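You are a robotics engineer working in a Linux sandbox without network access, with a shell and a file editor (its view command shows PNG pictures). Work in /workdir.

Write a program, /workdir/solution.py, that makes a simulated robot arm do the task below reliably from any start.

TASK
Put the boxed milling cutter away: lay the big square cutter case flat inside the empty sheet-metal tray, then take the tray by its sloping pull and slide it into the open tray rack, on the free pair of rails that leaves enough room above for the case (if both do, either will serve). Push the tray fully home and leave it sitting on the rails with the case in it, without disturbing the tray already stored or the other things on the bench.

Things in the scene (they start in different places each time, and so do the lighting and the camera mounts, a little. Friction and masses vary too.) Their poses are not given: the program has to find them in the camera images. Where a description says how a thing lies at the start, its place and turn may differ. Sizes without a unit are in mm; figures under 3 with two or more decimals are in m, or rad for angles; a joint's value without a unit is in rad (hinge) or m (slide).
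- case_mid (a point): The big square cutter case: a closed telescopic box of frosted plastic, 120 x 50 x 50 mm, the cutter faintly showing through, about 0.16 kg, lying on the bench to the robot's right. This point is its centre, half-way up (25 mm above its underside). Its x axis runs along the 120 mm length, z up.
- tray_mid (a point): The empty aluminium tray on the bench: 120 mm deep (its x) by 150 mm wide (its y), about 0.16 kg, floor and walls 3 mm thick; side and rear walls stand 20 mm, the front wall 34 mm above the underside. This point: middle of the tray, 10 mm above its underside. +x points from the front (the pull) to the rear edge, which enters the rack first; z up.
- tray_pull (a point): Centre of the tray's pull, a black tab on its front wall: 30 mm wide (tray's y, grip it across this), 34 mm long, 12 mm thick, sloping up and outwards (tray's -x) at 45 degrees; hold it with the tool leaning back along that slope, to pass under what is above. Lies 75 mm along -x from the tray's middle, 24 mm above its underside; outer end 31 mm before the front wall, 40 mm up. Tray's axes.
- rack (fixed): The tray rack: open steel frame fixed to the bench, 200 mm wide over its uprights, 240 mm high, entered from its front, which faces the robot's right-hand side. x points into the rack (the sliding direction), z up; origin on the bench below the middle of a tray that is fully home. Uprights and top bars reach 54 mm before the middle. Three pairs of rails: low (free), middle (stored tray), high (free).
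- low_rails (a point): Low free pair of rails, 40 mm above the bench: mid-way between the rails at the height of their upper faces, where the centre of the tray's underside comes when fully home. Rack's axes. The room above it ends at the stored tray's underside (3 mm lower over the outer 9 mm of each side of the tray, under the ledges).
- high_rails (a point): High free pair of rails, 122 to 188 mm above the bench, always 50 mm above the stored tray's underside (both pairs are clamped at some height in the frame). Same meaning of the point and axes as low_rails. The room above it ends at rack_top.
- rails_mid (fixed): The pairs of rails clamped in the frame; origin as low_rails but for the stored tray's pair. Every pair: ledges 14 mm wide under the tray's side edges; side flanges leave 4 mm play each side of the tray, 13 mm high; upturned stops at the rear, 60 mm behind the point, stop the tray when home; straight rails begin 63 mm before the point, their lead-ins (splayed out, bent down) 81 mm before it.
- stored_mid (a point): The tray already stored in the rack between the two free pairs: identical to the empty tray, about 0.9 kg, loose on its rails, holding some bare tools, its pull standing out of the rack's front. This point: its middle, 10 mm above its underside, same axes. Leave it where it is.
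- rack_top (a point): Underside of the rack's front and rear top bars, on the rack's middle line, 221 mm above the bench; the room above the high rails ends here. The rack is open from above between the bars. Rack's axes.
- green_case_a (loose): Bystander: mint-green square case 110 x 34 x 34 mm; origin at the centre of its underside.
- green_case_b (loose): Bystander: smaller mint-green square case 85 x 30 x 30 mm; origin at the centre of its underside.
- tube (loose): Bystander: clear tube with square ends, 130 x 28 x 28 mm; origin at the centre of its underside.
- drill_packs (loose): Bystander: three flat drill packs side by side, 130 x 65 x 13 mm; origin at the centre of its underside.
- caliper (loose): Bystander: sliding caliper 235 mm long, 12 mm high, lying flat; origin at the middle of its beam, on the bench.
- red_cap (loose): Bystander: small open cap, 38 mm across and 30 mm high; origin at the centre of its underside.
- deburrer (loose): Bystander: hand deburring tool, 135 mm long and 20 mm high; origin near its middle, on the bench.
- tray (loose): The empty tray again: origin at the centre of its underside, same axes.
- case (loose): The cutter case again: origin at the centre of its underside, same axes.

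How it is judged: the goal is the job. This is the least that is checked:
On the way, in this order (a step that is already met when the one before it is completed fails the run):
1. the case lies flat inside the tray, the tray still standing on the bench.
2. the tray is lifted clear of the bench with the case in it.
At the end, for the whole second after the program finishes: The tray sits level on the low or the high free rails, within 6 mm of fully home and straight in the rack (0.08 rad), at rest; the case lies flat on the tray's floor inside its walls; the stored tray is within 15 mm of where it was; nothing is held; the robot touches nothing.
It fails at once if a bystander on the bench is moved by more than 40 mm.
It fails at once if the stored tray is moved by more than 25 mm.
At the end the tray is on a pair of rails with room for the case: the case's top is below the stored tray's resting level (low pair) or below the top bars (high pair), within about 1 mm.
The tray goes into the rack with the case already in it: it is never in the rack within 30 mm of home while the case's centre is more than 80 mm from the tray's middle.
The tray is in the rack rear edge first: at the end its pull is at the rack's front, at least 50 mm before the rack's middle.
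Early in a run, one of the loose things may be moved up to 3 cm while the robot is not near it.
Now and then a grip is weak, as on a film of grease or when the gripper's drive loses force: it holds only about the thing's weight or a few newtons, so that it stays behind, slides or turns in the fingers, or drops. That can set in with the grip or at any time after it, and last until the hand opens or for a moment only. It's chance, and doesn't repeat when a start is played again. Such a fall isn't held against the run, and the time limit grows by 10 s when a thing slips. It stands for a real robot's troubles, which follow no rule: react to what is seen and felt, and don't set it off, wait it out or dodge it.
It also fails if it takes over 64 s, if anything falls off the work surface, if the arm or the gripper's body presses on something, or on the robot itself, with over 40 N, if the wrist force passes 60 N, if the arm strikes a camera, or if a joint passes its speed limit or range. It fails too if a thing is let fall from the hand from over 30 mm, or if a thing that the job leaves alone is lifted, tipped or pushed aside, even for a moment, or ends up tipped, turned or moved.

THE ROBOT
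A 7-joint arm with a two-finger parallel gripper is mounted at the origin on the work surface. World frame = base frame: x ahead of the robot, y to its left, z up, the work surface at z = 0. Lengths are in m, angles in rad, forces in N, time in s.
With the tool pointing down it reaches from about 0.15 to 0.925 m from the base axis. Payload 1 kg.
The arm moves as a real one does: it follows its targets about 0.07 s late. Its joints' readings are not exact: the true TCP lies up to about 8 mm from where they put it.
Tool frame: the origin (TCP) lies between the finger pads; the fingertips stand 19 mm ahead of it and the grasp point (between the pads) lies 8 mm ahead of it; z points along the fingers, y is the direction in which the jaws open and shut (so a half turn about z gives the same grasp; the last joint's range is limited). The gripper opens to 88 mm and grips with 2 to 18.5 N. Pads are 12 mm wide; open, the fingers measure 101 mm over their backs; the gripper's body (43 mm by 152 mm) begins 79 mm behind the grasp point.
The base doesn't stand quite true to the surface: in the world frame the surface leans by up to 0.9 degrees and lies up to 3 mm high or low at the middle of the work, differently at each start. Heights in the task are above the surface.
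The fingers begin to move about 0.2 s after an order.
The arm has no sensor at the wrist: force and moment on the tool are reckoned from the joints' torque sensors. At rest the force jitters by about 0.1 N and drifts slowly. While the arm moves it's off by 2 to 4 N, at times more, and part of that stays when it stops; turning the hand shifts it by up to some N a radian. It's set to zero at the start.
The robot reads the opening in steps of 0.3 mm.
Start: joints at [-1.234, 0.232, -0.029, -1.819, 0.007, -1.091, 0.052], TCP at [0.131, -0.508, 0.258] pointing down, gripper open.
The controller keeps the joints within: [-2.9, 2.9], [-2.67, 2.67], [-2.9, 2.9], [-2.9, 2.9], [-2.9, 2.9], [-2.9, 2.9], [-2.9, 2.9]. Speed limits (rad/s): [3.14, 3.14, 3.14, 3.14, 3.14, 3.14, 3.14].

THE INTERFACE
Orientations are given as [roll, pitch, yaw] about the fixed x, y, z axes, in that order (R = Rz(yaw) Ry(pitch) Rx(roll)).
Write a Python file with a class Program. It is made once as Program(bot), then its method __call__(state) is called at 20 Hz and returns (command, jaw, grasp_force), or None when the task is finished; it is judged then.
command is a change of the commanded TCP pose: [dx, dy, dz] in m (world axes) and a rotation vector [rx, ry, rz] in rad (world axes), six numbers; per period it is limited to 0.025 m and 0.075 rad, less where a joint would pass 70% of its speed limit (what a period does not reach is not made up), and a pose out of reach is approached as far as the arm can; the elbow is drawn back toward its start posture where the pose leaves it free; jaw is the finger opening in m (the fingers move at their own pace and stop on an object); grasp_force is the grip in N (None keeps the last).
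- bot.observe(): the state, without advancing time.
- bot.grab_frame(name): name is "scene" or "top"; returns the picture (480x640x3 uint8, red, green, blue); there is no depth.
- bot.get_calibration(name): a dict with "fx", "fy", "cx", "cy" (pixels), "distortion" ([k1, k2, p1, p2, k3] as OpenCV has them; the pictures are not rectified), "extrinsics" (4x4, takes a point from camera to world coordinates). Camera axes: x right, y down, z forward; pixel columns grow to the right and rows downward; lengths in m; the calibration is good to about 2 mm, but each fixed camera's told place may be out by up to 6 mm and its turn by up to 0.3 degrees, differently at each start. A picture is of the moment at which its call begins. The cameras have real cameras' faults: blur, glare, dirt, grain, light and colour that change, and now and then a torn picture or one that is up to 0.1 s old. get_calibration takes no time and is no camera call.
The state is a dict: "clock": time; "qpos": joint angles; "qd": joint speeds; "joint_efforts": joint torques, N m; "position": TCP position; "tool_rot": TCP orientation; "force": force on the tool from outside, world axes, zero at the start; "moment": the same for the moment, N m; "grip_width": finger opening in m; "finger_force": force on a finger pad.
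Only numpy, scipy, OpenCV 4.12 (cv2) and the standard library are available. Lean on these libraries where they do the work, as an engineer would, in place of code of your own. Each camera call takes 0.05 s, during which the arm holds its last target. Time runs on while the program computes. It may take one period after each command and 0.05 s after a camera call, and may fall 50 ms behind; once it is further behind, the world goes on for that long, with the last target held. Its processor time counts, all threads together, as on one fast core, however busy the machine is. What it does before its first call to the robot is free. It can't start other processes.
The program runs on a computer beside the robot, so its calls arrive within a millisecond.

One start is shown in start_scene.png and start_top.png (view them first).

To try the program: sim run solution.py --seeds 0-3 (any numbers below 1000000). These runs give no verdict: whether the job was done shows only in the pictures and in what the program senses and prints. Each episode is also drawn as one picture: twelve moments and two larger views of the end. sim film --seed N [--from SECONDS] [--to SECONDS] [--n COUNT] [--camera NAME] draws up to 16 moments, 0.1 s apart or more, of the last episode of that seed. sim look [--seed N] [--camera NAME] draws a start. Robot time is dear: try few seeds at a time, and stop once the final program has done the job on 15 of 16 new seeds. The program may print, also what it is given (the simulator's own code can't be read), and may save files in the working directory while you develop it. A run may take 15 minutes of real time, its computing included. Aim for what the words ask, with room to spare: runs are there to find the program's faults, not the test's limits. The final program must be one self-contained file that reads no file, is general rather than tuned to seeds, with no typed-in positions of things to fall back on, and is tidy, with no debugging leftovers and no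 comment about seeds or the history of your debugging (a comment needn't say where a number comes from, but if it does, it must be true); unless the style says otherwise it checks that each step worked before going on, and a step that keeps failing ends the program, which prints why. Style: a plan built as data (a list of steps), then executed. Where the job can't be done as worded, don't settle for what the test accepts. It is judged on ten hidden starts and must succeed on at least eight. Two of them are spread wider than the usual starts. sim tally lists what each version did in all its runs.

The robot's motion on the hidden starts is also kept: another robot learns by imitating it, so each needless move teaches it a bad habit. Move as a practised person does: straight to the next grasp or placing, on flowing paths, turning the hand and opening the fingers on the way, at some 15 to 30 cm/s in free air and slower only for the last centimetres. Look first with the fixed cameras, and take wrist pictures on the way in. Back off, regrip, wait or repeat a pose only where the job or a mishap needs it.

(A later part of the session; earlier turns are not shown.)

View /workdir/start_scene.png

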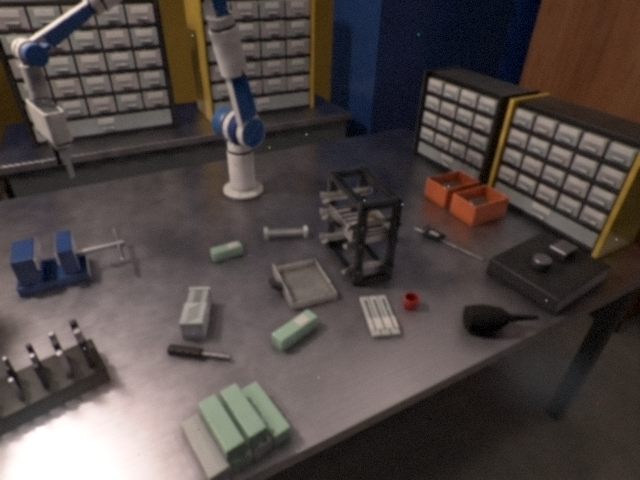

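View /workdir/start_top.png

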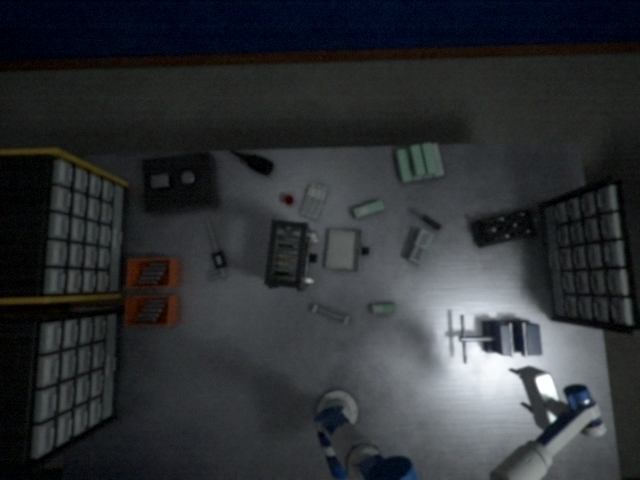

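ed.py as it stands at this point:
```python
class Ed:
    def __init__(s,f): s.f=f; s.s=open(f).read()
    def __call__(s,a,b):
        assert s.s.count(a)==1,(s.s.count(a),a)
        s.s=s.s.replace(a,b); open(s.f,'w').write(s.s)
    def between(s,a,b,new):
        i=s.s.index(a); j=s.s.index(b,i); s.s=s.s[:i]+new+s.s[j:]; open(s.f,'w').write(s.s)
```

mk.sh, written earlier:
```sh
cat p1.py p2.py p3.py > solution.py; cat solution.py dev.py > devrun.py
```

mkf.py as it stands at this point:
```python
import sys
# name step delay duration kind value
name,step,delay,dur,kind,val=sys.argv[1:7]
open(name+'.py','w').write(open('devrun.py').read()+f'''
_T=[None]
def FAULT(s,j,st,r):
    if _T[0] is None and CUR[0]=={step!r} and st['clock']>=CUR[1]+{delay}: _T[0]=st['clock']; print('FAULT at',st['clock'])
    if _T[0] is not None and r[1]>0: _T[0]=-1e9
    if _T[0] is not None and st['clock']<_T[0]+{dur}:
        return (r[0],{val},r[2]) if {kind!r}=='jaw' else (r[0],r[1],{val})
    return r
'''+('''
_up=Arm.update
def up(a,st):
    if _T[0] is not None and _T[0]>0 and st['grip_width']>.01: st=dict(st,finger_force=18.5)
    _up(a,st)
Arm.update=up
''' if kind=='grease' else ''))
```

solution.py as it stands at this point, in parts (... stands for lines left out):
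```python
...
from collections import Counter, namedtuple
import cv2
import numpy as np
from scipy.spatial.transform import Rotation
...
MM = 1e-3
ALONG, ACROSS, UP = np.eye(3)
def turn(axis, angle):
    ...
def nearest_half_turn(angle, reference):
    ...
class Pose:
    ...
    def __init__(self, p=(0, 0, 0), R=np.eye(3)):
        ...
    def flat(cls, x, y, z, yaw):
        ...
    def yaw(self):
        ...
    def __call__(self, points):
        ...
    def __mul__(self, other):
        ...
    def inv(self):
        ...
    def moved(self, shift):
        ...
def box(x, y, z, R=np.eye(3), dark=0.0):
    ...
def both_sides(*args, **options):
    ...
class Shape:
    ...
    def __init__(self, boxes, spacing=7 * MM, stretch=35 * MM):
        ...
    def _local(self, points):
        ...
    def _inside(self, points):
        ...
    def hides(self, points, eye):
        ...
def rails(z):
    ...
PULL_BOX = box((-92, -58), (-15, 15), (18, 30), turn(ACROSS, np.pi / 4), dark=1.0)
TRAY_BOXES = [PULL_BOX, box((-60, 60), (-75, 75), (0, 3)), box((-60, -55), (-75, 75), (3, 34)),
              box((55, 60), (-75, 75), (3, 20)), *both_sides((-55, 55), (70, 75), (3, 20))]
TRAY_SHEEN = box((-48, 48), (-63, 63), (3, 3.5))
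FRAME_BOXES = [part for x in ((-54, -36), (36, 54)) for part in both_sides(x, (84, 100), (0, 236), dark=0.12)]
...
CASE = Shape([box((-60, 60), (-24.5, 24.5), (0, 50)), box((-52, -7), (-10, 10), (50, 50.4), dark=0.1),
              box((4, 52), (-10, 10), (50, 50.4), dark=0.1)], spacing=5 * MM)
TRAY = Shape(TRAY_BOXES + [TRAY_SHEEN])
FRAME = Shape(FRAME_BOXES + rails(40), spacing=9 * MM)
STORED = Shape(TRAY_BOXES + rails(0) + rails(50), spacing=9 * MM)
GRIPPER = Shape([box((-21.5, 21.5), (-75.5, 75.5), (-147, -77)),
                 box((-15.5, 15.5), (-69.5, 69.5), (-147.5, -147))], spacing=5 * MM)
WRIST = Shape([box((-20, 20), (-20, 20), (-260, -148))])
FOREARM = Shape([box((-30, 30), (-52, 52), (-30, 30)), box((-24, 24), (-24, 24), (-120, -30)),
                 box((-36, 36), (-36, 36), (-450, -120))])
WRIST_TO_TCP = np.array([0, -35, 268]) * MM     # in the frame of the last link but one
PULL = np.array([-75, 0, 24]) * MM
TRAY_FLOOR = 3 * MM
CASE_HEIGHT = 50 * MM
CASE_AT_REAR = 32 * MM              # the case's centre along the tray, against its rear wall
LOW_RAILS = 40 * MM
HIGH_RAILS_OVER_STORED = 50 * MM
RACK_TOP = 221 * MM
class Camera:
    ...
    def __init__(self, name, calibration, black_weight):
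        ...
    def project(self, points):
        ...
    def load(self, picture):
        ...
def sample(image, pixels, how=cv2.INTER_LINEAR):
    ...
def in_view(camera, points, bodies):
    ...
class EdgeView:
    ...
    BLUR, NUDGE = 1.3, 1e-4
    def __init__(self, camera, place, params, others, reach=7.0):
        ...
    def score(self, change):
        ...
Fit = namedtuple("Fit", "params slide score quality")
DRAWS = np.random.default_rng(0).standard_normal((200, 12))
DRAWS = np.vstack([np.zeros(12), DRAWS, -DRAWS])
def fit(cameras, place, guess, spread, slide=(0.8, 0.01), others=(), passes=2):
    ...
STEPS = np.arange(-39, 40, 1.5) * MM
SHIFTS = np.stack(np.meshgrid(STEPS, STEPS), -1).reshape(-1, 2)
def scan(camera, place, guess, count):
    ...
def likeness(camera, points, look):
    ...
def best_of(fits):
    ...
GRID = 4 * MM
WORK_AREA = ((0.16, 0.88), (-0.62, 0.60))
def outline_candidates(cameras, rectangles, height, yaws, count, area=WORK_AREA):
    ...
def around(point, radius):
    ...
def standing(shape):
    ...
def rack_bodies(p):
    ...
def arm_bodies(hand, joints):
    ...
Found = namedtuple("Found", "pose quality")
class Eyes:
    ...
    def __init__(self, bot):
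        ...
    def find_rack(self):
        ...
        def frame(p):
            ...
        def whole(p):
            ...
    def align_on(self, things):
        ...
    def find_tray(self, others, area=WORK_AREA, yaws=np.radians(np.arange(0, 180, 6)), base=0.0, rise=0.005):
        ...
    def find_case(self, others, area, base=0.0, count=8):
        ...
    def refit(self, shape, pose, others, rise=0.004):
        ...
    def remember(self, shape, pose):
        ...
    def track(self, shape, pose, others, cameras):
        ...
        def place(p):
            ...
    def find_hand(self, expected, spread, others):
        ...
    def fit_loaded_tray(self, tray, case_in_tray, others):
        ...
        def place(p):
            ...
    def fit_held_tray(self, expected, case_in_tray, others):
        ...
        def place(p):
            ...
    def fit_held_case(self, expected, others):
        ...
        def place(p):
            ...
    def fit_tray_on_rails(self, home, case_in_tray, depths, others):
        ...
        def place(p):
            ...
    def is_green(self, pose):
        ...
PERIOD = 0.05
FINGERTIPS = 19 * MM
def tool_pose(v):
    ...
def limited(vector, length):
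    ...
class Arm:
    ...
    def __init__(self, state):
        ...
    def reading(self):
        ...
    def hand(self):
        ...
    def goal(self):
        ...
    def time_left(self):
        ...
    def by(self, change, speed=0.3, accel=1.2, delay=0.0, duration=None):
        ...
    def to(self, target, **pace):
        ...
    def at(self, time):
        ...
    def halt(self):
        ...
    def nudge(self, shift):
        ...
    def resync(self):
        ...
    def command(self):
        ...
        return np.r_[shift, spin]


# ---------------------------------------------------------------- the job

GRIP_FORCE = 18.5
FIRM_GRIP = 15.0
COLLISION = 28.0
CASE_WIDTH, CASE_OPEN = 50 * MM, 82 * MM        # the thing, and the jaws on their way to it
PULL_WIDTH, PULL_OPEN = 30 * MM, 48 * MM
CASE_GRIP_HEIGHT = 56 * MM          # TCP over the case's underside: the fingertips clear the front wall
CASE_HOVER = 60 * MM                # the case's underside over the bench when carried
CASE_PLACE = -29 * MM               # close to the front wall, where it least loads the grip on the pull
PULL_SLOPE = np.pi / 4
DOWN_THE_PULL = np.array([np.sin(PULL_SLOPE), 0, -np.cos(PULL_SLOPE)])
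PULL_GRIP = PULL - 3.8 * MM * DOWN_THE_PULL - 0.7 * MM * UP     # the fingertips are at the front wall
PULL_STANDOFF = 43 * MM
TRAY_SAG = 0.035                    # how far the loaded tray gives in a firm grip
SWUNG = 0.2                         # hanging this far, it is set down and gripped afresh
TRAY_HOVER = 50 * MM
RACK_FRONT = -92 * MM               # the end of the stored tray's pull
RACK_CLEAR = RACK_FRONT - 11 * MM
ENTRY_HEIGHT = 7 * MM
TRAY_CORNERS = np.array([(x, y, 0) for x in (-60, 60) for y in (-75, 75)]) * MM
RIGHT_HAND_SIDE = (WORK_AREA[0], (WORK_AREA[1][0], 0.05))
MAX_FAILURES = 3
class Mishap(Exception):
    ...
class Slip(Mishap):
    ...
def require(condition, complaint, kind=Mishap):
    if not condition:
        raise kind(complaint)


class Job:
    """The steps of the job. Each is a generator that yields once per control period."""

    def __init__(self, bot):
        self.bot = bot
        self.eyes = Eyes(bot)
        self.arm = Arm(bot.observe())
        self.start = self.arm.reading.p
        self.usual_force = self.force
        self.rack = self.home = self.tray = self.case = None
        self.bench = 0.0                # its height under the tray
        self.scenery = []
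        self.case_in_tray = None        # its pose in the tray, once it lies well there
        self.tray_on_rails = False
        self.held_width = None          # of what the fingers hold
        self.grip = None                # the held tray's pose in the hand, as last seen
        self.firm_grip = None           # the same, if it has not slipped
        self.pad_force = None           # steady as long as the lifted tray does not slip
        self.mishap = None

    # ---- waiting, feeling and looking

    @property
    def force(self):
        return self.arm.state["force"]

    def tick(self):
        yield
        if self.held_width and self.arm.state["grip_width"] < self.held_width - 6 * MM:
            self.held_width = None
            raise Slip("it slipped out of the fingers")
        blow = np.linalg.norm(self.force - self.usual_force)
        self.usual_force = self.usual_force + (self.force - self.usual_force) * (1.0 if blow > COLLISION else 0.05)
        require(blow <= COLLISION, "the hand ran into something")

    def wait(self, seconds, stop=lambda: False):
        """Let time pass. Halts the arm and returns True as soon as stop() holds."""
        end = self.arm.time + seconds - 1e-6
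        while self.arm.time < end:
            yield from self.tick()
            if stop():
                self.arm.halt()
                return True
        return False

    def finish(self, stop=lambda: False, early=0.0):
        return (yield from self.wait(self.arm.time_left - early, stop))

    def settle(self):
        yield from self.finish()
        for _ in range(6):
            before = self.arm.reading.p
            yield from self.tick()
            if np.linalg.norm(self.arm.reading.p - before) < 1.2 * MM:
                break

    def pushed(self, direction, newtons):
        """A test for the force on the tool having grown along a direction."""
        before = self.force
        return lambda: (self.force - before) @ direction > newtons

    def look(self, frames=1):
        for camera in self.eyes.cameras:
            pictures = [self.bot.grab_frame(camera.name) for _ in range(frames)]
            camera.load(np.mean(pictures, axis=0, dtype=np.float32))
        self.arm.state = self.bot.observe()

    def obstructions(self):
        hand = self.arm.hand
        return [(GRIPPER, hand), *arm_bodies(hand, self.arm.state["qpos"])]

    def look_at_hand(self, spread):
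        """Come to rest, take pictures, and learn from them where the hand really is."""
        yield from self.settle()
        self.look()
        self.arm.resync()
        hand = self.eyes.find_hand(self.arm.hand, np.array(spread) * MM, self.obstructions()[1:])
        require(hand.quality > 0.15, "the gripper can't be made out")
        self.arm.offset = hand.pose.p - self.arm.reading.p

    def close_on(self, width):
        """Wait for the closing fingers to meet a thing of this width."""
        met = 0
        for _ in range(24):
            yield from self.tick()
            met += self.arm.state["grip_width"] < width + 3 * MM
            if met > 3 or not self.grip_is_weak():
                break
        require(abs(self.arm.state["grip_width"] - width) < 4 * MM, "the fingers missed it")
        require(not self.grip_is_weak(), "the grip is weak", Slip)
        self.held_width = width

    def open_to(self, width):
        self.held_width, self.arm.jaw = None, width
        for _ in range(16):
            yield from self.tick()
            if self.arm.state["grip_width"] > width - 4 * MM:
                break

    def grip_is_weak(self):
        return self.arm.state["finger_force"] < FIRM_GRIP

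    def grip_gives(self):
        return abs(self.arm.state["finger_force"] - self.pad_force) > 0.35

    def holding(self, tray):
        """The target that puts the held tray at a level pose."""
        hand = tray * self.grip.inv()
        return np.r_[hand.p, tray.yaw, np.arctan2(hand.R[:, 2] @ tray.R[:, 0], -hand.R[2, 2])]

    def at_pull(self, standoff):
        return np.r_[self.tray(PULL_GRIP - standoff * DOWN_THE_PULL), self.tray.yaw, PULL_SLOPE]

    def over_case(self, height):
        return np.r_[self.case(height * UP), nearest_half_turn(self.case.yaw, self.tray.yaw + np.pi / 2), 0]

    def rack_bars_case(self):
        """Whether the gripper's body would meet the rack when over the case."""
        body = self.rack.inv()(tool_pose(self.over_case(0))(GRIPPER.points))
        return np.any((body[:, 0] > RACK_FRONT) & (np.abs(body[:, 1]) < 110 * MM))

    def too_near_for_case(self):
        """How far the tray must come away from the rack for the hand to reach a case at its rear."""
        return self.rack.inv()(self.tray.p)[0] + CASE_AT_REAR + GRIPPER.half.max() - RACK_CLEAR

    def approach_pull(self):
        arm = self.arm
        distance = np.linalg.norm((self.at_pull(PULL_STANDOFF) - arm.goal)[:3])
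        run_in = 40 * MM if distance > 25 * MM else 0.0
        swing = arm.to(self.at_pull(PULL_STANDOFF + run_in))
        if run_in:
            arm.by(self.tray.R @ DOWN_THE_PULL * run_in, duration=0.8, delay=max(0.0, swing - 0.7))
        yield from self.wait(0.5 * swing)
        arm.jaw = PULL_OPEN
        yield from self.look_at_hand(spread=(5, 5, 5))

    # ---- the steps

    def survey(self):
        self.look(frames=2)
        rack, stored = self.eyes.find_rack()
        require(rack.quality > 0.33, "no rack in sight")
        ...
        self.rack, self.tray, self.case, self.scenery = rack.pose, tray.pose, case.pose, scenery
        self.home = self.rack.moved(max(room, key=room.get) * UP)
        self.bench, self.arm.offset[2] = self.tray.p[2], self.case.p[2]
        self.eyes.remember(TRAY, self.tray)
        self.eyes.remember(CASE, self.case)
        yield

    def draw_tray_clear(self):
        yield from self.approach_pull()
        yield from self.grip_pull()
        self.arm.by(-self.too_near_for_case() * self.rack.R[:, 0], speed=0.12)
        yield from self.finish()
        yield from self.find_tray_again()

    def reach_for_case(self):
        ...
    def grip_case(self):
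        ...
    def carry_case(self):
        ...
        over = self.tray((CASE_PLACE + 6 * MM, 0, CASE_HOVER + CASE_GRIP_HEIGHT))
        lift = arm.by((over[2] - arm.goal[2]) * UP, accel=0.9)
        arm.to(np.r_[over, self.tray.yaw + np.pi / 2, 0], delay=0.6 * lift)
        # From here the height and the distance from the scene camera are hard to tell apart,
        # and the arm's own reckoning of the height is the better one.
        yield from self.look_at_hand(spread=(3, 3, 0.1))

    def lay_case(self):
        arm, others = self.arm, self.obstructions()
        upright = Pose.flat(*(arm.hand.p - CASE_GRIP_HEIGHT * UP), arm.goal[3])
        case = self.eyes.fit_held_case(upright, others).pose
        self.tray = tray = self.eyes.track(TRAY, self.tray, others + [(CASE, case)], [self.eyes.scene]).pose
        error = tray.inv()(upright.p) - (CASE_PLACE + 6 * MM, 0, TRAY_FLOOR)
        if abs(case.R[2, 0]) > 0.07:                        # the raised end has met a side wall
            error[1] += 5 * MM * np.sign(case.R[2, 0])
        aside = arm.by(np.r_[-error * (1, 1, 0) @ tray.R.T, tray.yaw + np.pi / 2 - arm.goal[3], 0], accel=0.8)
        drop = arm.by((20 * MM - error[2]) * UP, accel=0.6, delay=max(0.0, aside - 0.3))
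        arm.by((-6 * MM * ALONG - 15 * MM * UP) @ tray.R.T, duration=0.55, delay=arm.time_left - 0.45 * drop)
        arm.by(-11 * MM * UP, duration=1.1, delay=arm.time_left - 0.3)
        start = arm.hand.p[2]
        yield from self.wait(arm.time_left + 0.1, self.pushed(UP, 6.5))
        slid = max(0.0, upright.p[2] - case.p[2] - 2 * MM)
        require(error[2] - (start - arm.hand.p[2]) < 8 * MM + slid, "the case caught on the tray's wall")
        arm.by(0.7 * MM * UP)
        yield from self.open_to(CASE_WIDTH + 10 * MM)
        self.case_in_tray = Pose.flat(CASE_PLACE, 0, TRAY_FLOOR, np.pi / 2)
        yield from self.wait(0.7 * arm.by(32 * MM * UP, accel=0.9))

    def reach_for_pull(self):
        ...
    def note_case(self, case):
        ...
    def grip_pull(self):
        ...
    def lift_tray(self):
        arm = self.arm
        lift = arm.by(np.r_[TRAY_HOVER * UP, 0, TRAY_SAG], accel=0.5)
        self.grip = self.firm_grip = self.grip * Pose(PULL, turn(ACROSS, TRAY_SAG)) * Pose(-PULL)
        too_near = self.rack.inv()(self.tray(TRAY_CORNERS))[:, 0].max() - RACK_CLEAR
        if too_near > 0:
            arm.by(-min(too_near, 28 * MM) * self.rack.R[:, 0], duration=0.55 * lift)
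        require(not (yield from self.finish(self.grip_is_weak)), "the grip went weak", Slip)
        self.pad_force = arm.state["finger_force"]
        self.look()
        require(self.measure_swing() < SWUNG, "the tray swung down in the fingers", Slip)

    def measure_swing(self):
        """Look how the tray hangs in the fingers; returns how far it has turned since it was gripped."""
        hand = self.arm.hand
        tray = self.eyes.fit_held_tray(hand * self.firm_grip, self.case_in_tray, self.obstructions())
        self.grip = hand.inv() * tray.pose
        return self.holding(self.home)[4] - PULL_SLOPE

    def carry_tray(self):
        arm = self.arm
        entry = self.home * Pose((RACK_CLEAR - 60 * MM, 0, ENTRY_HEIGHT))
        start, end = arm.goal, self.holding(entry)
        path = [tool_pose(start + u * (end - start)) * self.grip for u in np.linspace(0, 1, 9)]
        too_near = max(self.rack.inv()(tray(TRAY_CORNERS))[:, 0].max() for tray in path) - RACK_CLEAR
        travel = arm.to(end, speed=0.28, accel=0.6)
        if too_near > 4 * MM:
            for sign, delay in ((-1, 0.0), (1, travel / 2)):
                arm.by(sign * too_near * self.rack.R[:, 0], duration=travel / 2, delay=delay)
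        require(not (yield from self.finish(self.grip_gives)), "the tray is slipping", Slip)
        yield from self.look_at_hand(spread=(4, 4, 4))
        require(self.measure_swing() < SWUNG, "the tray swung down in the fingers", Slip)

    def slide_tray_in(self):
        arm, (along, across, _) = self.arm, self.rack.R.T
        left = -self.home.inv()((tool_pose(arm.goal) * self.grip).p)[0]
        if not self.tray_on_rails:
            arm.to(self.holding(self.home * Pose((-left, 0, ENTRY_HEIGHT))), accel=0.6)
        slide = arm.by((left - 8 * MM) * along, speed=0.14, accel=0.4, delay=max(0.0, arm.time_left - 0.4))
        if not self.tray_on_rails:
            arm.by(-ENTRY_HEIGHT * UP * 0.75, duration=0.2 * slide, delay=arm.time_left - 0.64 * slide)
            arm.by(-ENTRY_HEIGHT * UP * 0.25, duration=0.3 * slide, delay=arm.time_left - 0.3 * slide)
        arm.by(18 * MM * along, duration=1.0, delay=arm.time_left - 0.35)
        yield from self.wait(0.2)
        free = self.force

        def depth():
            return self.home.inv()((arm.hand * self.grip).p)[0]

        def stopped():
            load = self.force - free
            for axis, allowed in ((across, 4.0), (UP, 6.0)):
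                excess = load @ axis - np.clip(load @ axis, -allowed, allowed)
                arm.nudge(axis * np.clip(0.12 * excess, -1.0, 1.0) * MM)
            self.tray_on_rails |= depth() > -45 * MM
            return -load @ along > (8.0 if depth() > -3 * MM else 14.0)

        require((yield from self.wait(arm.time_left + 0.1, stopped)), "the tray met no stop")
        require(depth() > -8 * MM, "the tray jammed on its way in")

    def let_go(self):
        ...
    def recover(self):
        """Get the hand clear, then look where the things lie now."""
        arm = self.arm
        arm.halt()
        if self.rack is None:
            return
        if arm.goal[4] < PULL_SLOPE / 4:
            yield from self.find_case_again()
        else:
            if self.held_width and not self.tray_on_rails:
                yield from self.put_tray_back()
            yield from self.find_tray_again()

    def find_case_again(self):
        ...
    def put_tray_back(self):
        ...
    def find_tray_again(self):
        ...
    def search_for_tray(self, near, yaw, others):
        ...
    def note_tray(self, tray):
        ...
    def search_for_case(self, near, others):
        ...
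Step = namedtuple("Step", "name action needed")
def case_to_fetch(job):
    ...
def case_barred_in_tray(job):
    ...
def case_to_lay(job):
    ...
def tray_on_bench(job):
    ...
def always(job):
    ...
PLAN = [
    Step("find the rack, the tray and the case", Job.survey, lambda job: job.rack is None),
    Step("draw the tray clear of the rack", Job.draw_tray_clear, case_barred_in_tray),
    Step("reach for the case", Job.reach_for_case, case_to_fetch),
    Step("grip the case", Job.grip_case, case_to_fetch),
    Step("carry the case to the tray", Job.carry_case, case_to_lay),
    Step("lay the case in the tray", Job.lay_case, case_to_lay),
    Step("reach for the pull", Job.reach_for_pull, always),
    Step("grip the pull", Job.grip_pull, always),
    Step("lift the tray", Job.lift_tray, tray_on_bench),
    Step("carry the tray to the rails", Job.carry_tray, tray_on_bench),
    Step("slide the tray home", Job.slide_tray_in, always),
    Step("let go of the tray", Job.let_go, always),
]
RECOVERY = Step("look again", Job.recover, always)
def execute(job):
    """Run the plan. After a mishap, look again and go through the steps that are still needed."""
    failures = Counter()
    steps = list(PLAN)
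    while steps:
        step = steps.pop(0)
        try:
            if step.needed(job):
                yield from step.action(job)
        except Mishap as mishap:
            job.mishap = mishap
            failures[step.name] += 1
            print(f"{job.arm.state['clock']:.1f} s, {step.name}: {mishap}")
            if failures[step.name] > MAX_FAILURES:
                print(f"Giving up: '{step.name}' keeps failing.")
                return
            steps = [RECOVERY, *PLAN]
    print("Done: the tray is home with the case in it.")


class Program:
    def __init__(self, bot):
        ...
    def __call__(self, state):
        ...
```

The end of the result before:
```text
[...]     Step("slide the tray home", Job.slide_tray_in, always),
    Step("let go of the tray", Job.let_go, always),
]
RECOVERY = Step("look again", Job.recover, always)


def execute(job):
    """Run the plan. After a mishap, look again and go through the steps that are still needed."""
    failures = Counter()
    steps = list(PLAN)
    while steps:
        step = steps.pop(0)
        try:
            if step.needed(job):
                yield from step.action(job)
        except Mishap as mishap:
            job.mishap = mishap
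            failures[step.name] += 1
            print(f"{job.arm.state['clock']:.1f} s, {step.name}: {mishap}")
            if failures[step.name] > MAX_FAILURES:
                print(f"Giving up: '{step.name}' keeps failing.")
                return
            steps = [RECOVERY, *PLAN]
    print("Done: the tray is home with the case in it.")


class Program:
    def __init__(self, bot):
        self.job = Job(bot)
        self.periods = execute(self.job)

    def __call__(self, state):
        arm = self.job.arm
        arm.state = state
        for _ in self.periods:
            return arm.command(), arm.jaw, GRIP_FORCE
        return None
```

```bash
cd /workdir && python3 - <<'E'
from ed import Ed
import re
s=open('p3.py').read()
def cut(name):
    global s
    m=re.search(r'    def %s\(.*?\n\n(?=    def |    # ---|\n)'%name,s,re.S); s=s[:m.start()]+s[m.end():]; return m.group(0)
a=cut('measure_swing'); b=cut('note_case'); c=cut('approach_pull')
s=s.replace("    def holding(self",a+b+"    # ---- where the hand has to go\n\n    def holding(self").replace("    # ---- the steps",c+"    # ---- the steps")
open('p3.py','w').write(s)
R=Ed('p3.py')
R("Look how the tray hangs in the fingers; returns how far it has turned since it was gripped.","How far the tray has turned in the fingers, by the latest pictures. Updates the grip.")
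R("if self.held_width and not self.tray_on_rails:","if self.held_width and self.case_in_tray and not self.tray_on_rails:")
R("""    def tick(self):
""",'''    def tick(self):
        """One control period, watching for a lost grip and for a collision."""
''')
R("""    def lay_case(self):
""",'''    def lay_case(self):
        """Line up, come down a little clear of the front wall, close the gap, and feel for the floor."""
''')
R("""    def carry_tray(self):
""",'''    def carry_tray(self):
        """To the mouth of the rails, on a path bowed away from the rack where a straight one would graze it."""
''')
R("""    def slide_tray_in(self):
""",'''    def slide_tray_in(self):
        """Enter just above the rails, sink onto them, and push to the stops, yielding to side loads."""
''')
R("""    def draw_tray_clear(self):
""",'''    def draw_tray_clear(self):
        """Only after a slip: the case has to be laid again, but the rack is in the hand's way."""
''')
R("COLLISION = 28.0\n","COLLISION = 28.0                    # a sudden force on the tool, N\n")
R.between("    failures = Counter()","class Program",'''    failures, hopeless = Counter(), None
    steps = list(PLAN)
    while steps:
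        step = steps.pop(0)
        try:
            if step.needed(job):
                yield from step.action(job)
        except Mishap as mishap:
            print(f"{job.arm.state['clock']:.1f} s, {step.name}: {mishap}")
            job.mishap = mishap
            failures[step.name] += 1
            if hopeless:
                break
            if failures[step.name] > MAX_FAILURES:
                hopeless = f"Gave up: '{step.name}' keeps failing ({mishap})."
            steps = [RECOVERY] if hopeless else [RECOVERY, *PLAN]
    print(hopeless or "Done: the tray is home with the case in it.")


''')
E
sh mk.sh; python3 -m pyflakes solution.py; awk 'length>120{print FILENAME": "FNR}' solution.py; grep -n "def \|# ----" p3.py | sed -n 1,60p
python3 mkf.py fa slide_tray_in 1.0 0.15 jaw 0.04; sed -i 's/^    if _T\[0\] is not None and st/    if _T[0] is not None and 0<st["clock"]-_T[0]<.16: j.held_width=.04\n&/' fa.py; python3 mkf.py fb slide_tray_in 0.95 0.15 jaw 0.04; sed -i 's/^    if _T\[0\] is not None and st/    if _T[0] is not None and .25<st["clock"]-_T[0]<.31: j.held_width=.06\n&/' fb.py;  sim run fb.py --seeds 121,126
```

```text
3:# ---------------------------------------------------------------- the job
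36:def require(condition, complaint, kind=Mishap):
44:    def __init__(self, bot):
61:    # ---- waiting, feeling and looking
64:    def force(self):
67:    def tick(self):
77:    def wait(self, seconds, stop=lambda: False):
87:    def finish(self, stop=lambda: False, early=0.0):
90:    def settle(self):
98:    def pushed(self, direction, newtons):
103:    def look(self, frames=1):
109:    def obstructions(self):
113:    def look_at_hand(self, spread):
122:    def close_on(self, width):
134:    def open_to(self, width):
141:    def grip_is_weak(self):
144:    def grip_gives(self):
147:    def measure_swing(self):
154:    def note_case(self, case):
164:    # ---- where the hand has to go
166:    def holding(self, tray):
171:    def at_pull(self, standoff):
174:    def over_case(self, height):
177:    def rack_bars_case(self):
182:    def too_near_for_case(self):
186:    def approach_pull(self):
197:    # ---- the steps
199:    def survey(self):
219:    def draw_tray_clear(self):
227:    def reach_for_case(self):
234:    def grip_case(self):
248:    def carry_case(self):
257:    def lay_case(self):
279:    def reach_for_pull(self):
293:    def grip_pull(self):
308:    def lift_tray(self):
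320:    def carry_tray(self):
335:    def slide_tray_in(self):
349:        def depth():
352:        def stopped():
363:    def let_go(self):
375:    # ---- after a mishap
377:    def recover(self):
390:    def find_case_again(self):
410:    def put_tray_back(self):
433:    def find_tray_again(self):
452:    def search_for_tray(self, near, yaw, others):
456:    def note_tray(self, tray):
461:    def search_for_case(self, near, others):
468:# ---------------------------------------------------------------- the plan
473:def case_to_fetch(job):
477:def case_barred_in_tray(job):
481:def case_to_lay(job):
485:def tray_on_bench(job):
489:def always(job):
510:def execute(job):
532:    def __init__(self, bot):
536:    def __call__(self, state):
seed 121: ran (45.75 s, 3.8 s of it while the program computed)
  peaks (forces smoothed over 0.04 s; joint_speed as a share of its limit): {'wrist_N': 12.82, 'joint_speed': 0.36}
  printed:
       0.2 find_rack [555.4 256.5   0. ] 1.09 q0.92 h 104
       0.2 find_tray [594.1 -43.2  -3.5] 1.51 q0.92 
       0.2 find_case [ 582.3 -321.8   -3.6] 0.06 q0.94 
       0.2 refit [-0.9  0.2  0.1] 0.00 q0.91 pitch -0.000
       0.2 refit [-0.5 -0.4  0.1] -0.00 q0.95 pitch -0.000
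       4.4 find_hand [-3.9  0.  -2. ] 0.00 q0.98 
       4.4 track [0. 0. 0.] 0.00 q1.45 
       5.1 track [  1.  -16.3   0. ] 0.00 q1.42 
       7.2 find_hand [-5.8  0.6 -2. ] 0.00 q0.87 
       7.2 fit_held_case [2.6 0.  2.1] 0.00 q0.63 pitch -0.051
       7.2 track [0. 0. 0.] 0.00 q1.24 
       11.2 find_hand [-4.3 -1.6 -2.8] 0.00 q0.89 
       11.2 track [0. 0. 0.] 0.00 q1.21 
       11.2 fit_loaded_tray [ 1.4 -0.2 -0.4] 0.00 q0.89 pitch -0.000
       11.2 refit [-1.5  1.1  1.3] 0.00 q0.78 pitch -0.000
    12.5 s, lift the tray: the grip went weak
       12.7 fit_held_tray [ 0.5 -0.  -0.2] 0.00 q0.79 pitch -0.014
       14.2 find_tray [608.3 -37.9  -3.1] 1.53 q0.85 
       14.2 find_case [609.  -70.    0.5] -0.06 q0.85 
       14.9 find_hand [-4.8 -1.8 -3.8] 0.00 q0.89 
       14.9 track [0. 0. 0.] -0.00 q1.47 
       14.9 fit_loaded_tray [-0.2 -0.1 -0.4] -0.00 q0.84 pitch -0.000
       14.9 refit [-0.2 -0.2  1. ] -0.00 q0.80 pitch -0.000
    16.4 s, lift the tray: it slipped out of the fingers
       17.6 find_tray [604.6 -33.8  -4.8] 1.54 q0.85 
       17.6 find_case [607.5 -65.7   1. ] -0.06 q0.86 
       18.8 find_hand [-4.4 -1.6 -3.7] 0.00 q0.89 
       18.8 track [0. 0. 0.] -0.00 q1.45 
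       18.8 fit_loaded_tray [ 1.  -0.2  0.1] -0.00 q0.86 pitch -0.000
       18.8 refit [-0.2 -0.1  2.5] 0.00 q0.83 pitch -0.000
       20.8 fit_held_tray [0.4 0.  0.4] 0.00 q0.83 pitch -0.012
       22.7 find_hand [-5.4 -2.  -4.3] 0.00 q0.97 
       22.7 fit_held_tray [0.7 0.  0.5] 0.00 q0.81 pitch -0.014
    FAULT at 23.6417
    24.0 s, slide the tray home: it slipped out of the fingers
       25.2 find_tray [491.6 154.5  -2.5] 1.07 q0.29 
    25.2 s, look again: no tray in sight
       26.1 find_tray [471.9 114.2  -2.4] 0.98 q0.42 
       26.1 find_case [472.4  85.7   2.7] -0.65 q0.63 
       28.3 find_hand [-6.6 -1.6 -0.8] 0.00 q0.92 
       28.3 track [0. 0. 0.] -0.00 q0.97 
       30.2 find_hand [-6.6 -2.  -0.7] 0.00 q0.99 
       30.2 fit_held_case [0.4 0.  0.4] -0.00 q0.67 pitch -0.008
       30.2 track [0. 0. 0.] -0.00 q1.00 
    30.7 s, lay the case in the tray: the case caught on the tray's wall
       32.2 find_tray [474.7 114.2  -2.6] 0.98 q0.65 
       33.7 find_hand [-6.2 -1.8 -0.7] 0.00 q0.99 
       33.7 fit_held_case [1.  0.  0.3] 0.00 q0.71 pitch -0.020
       33.7 track [0. 0. 0.] -0.00 q1.27 
       37.8 find_hand [-5.7 -4.3 -4.5] 0.00 q0.94 
       37.8 track [0. 0. 0.] -0.00 q1.38 
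       37.8 fit_loaded_tray [ 1.4 -1.2  0.3] 0.00 q0.68 pitch -0.000
       37.8 refit [-0.7  1.2  1.8] 0.02 q0.82 pitch -0.000
       39.7 fit_held_tray [0.9 0.  0.2] 0.00 q0.76 pitch -0.000
       41.1 find_hand [-5.7 -2.4 -4.9] 0.00 q0.96 
       41.1 fit_held_tray [ 0.7 -0.   0.2] 0.00 q0.86 pitch 0.004
       43.2 stop at [-0.1 -0.5 -2. ] rails 154 q [-0.1  0.3  0.1 -2.1  1.3 -0.7  1.1]
       44.4 fit_tray_on_rails [-5.6 -0.1 -0.7] 0.01 q1.20 pitch -0.000
    Done: the tray is home with the case in it.
       logs/r2209785.pkl
seed 126: ran (32.07 s, 3.07 s of it while the program computed)
  peaks (forces smoothed over 0.04 s; joint_speed as a share of its limit): {'wrist_N': 8.97, 'joint_speed': 0.55}
  printed:
       0.2 find_rack [597.6 288.4   0. ] 1.49 q0.81 h 127
       0.2 find_tray [559.1 -41.7   5.4] 0.99 q0.85 
       0.2 find_case [ 469.2 -231.1    6.1] 0.31 q1.04 
       0.2 refit [-0.  -0.  -0.1] -0.00 q0.85 pitch -0.000
       0.2 refit [0.2 0.  0.1] -0.00 q1.04 pitch -0.000
       4.2 find_hand [3.4 3.2 3.5] 0.00 q0.88 
       4.2 track [0. 0. 0.] -0.00 q1.33 
       4.9 track [18.4 -0.6  0. ] -0.01 q1.39 
       6.8 find_hand [0.9 4.6 3.6] 0.00 q0.93 
       6.8 fit_held_case [0.7 0.  0.2] -0.00 q0.69 pitch -0.013
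       6.8 track [0. 0. 0.] 0.00 q1.17 
       10.9 find_hand [2.7 0.5 1.5] 0.00 q0.93 
       10.9 track [0. 0. 0.] 0.00 q1.31 
       10.9 fit_loaded_tray [ 0.1  0.  -0.9] -0.00 q0.83 pitch -0.000
       10.9 refit [-0.7  3.  -1.7] -0.00 q0.83 pitch -0.000
       12.8 fit_held_tray [ 1.  0. -0.] 0.00 q0.84 pitch 0.002
       14.4 find_hand [2.1 1.8 5. ] 0.00 q0.90 
       14.4 fit_held_tray [ 0.7 -0.  -0.2] 0.00 q0.83 pitch 0.019
    FAULT at 15.3167
    15.7 s, slide the tray home: it slipped out of the fingers
       16.8 find_tray [559.7 255.8   6.1] 1.32 q0.85 
       16.8 find_case [547.6 255.2   4.9] -0.05 q0.52 
       18.0 find_hand [ 1.1 -0.1  6.2] 0.00 q0.93 
    19.1 s, draw the tray clear of the rack: the fingers missed it
       20.4 find_tray [561.1 261.3   6.4] 1.29 q0.68 
       20.4 find_case [582.6 227.3  -2.2] -0.11 q0.51 
       21.0 find_hand [ 1.2 -1.   6.3] 0.00 q0.91 
    22.1 s, draw the tray clear of the rack: the fingers missed it
       23.4 find_tray [539.8 213.6   4.8] 1.12 q0.65 
       23.4 find_case [564.8 244.7  17.9] -0.07 q0.49 
       24.6 find_hand [ 0.9 -0.8  3.9] 0.00 q0.88 
    25.7 s, draw the tray clear of the rack: the fingers missed it
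       27.0 find_tray [562.6 255.3   6.8] 1.30 q0.79 
       27.0 find_case [568.7 238.6  22.4] -0.08 q0.47 
       28.1 find_hand [ 1.4 -1.   6. ] 0.00 q0.90 
    29.2 s, draw the tray clear of the rack: the fingers missed it
       30.6 find_tray [562.  259.5   6. ] 1.30 q0.67 
       30.6 find_case [567.6 239.7  21.2] -0.08 q0.46 
    Gave up: 'draw the tray clear of the rack' keeps failing (the fingers missed it).
       logs/r2207220.pkl
seed 121 drawn, picture: /workdir/pics/film_106_121.png
seed 126 drawn, picture: /workdir/pics/film_106_126.png
2 run
```

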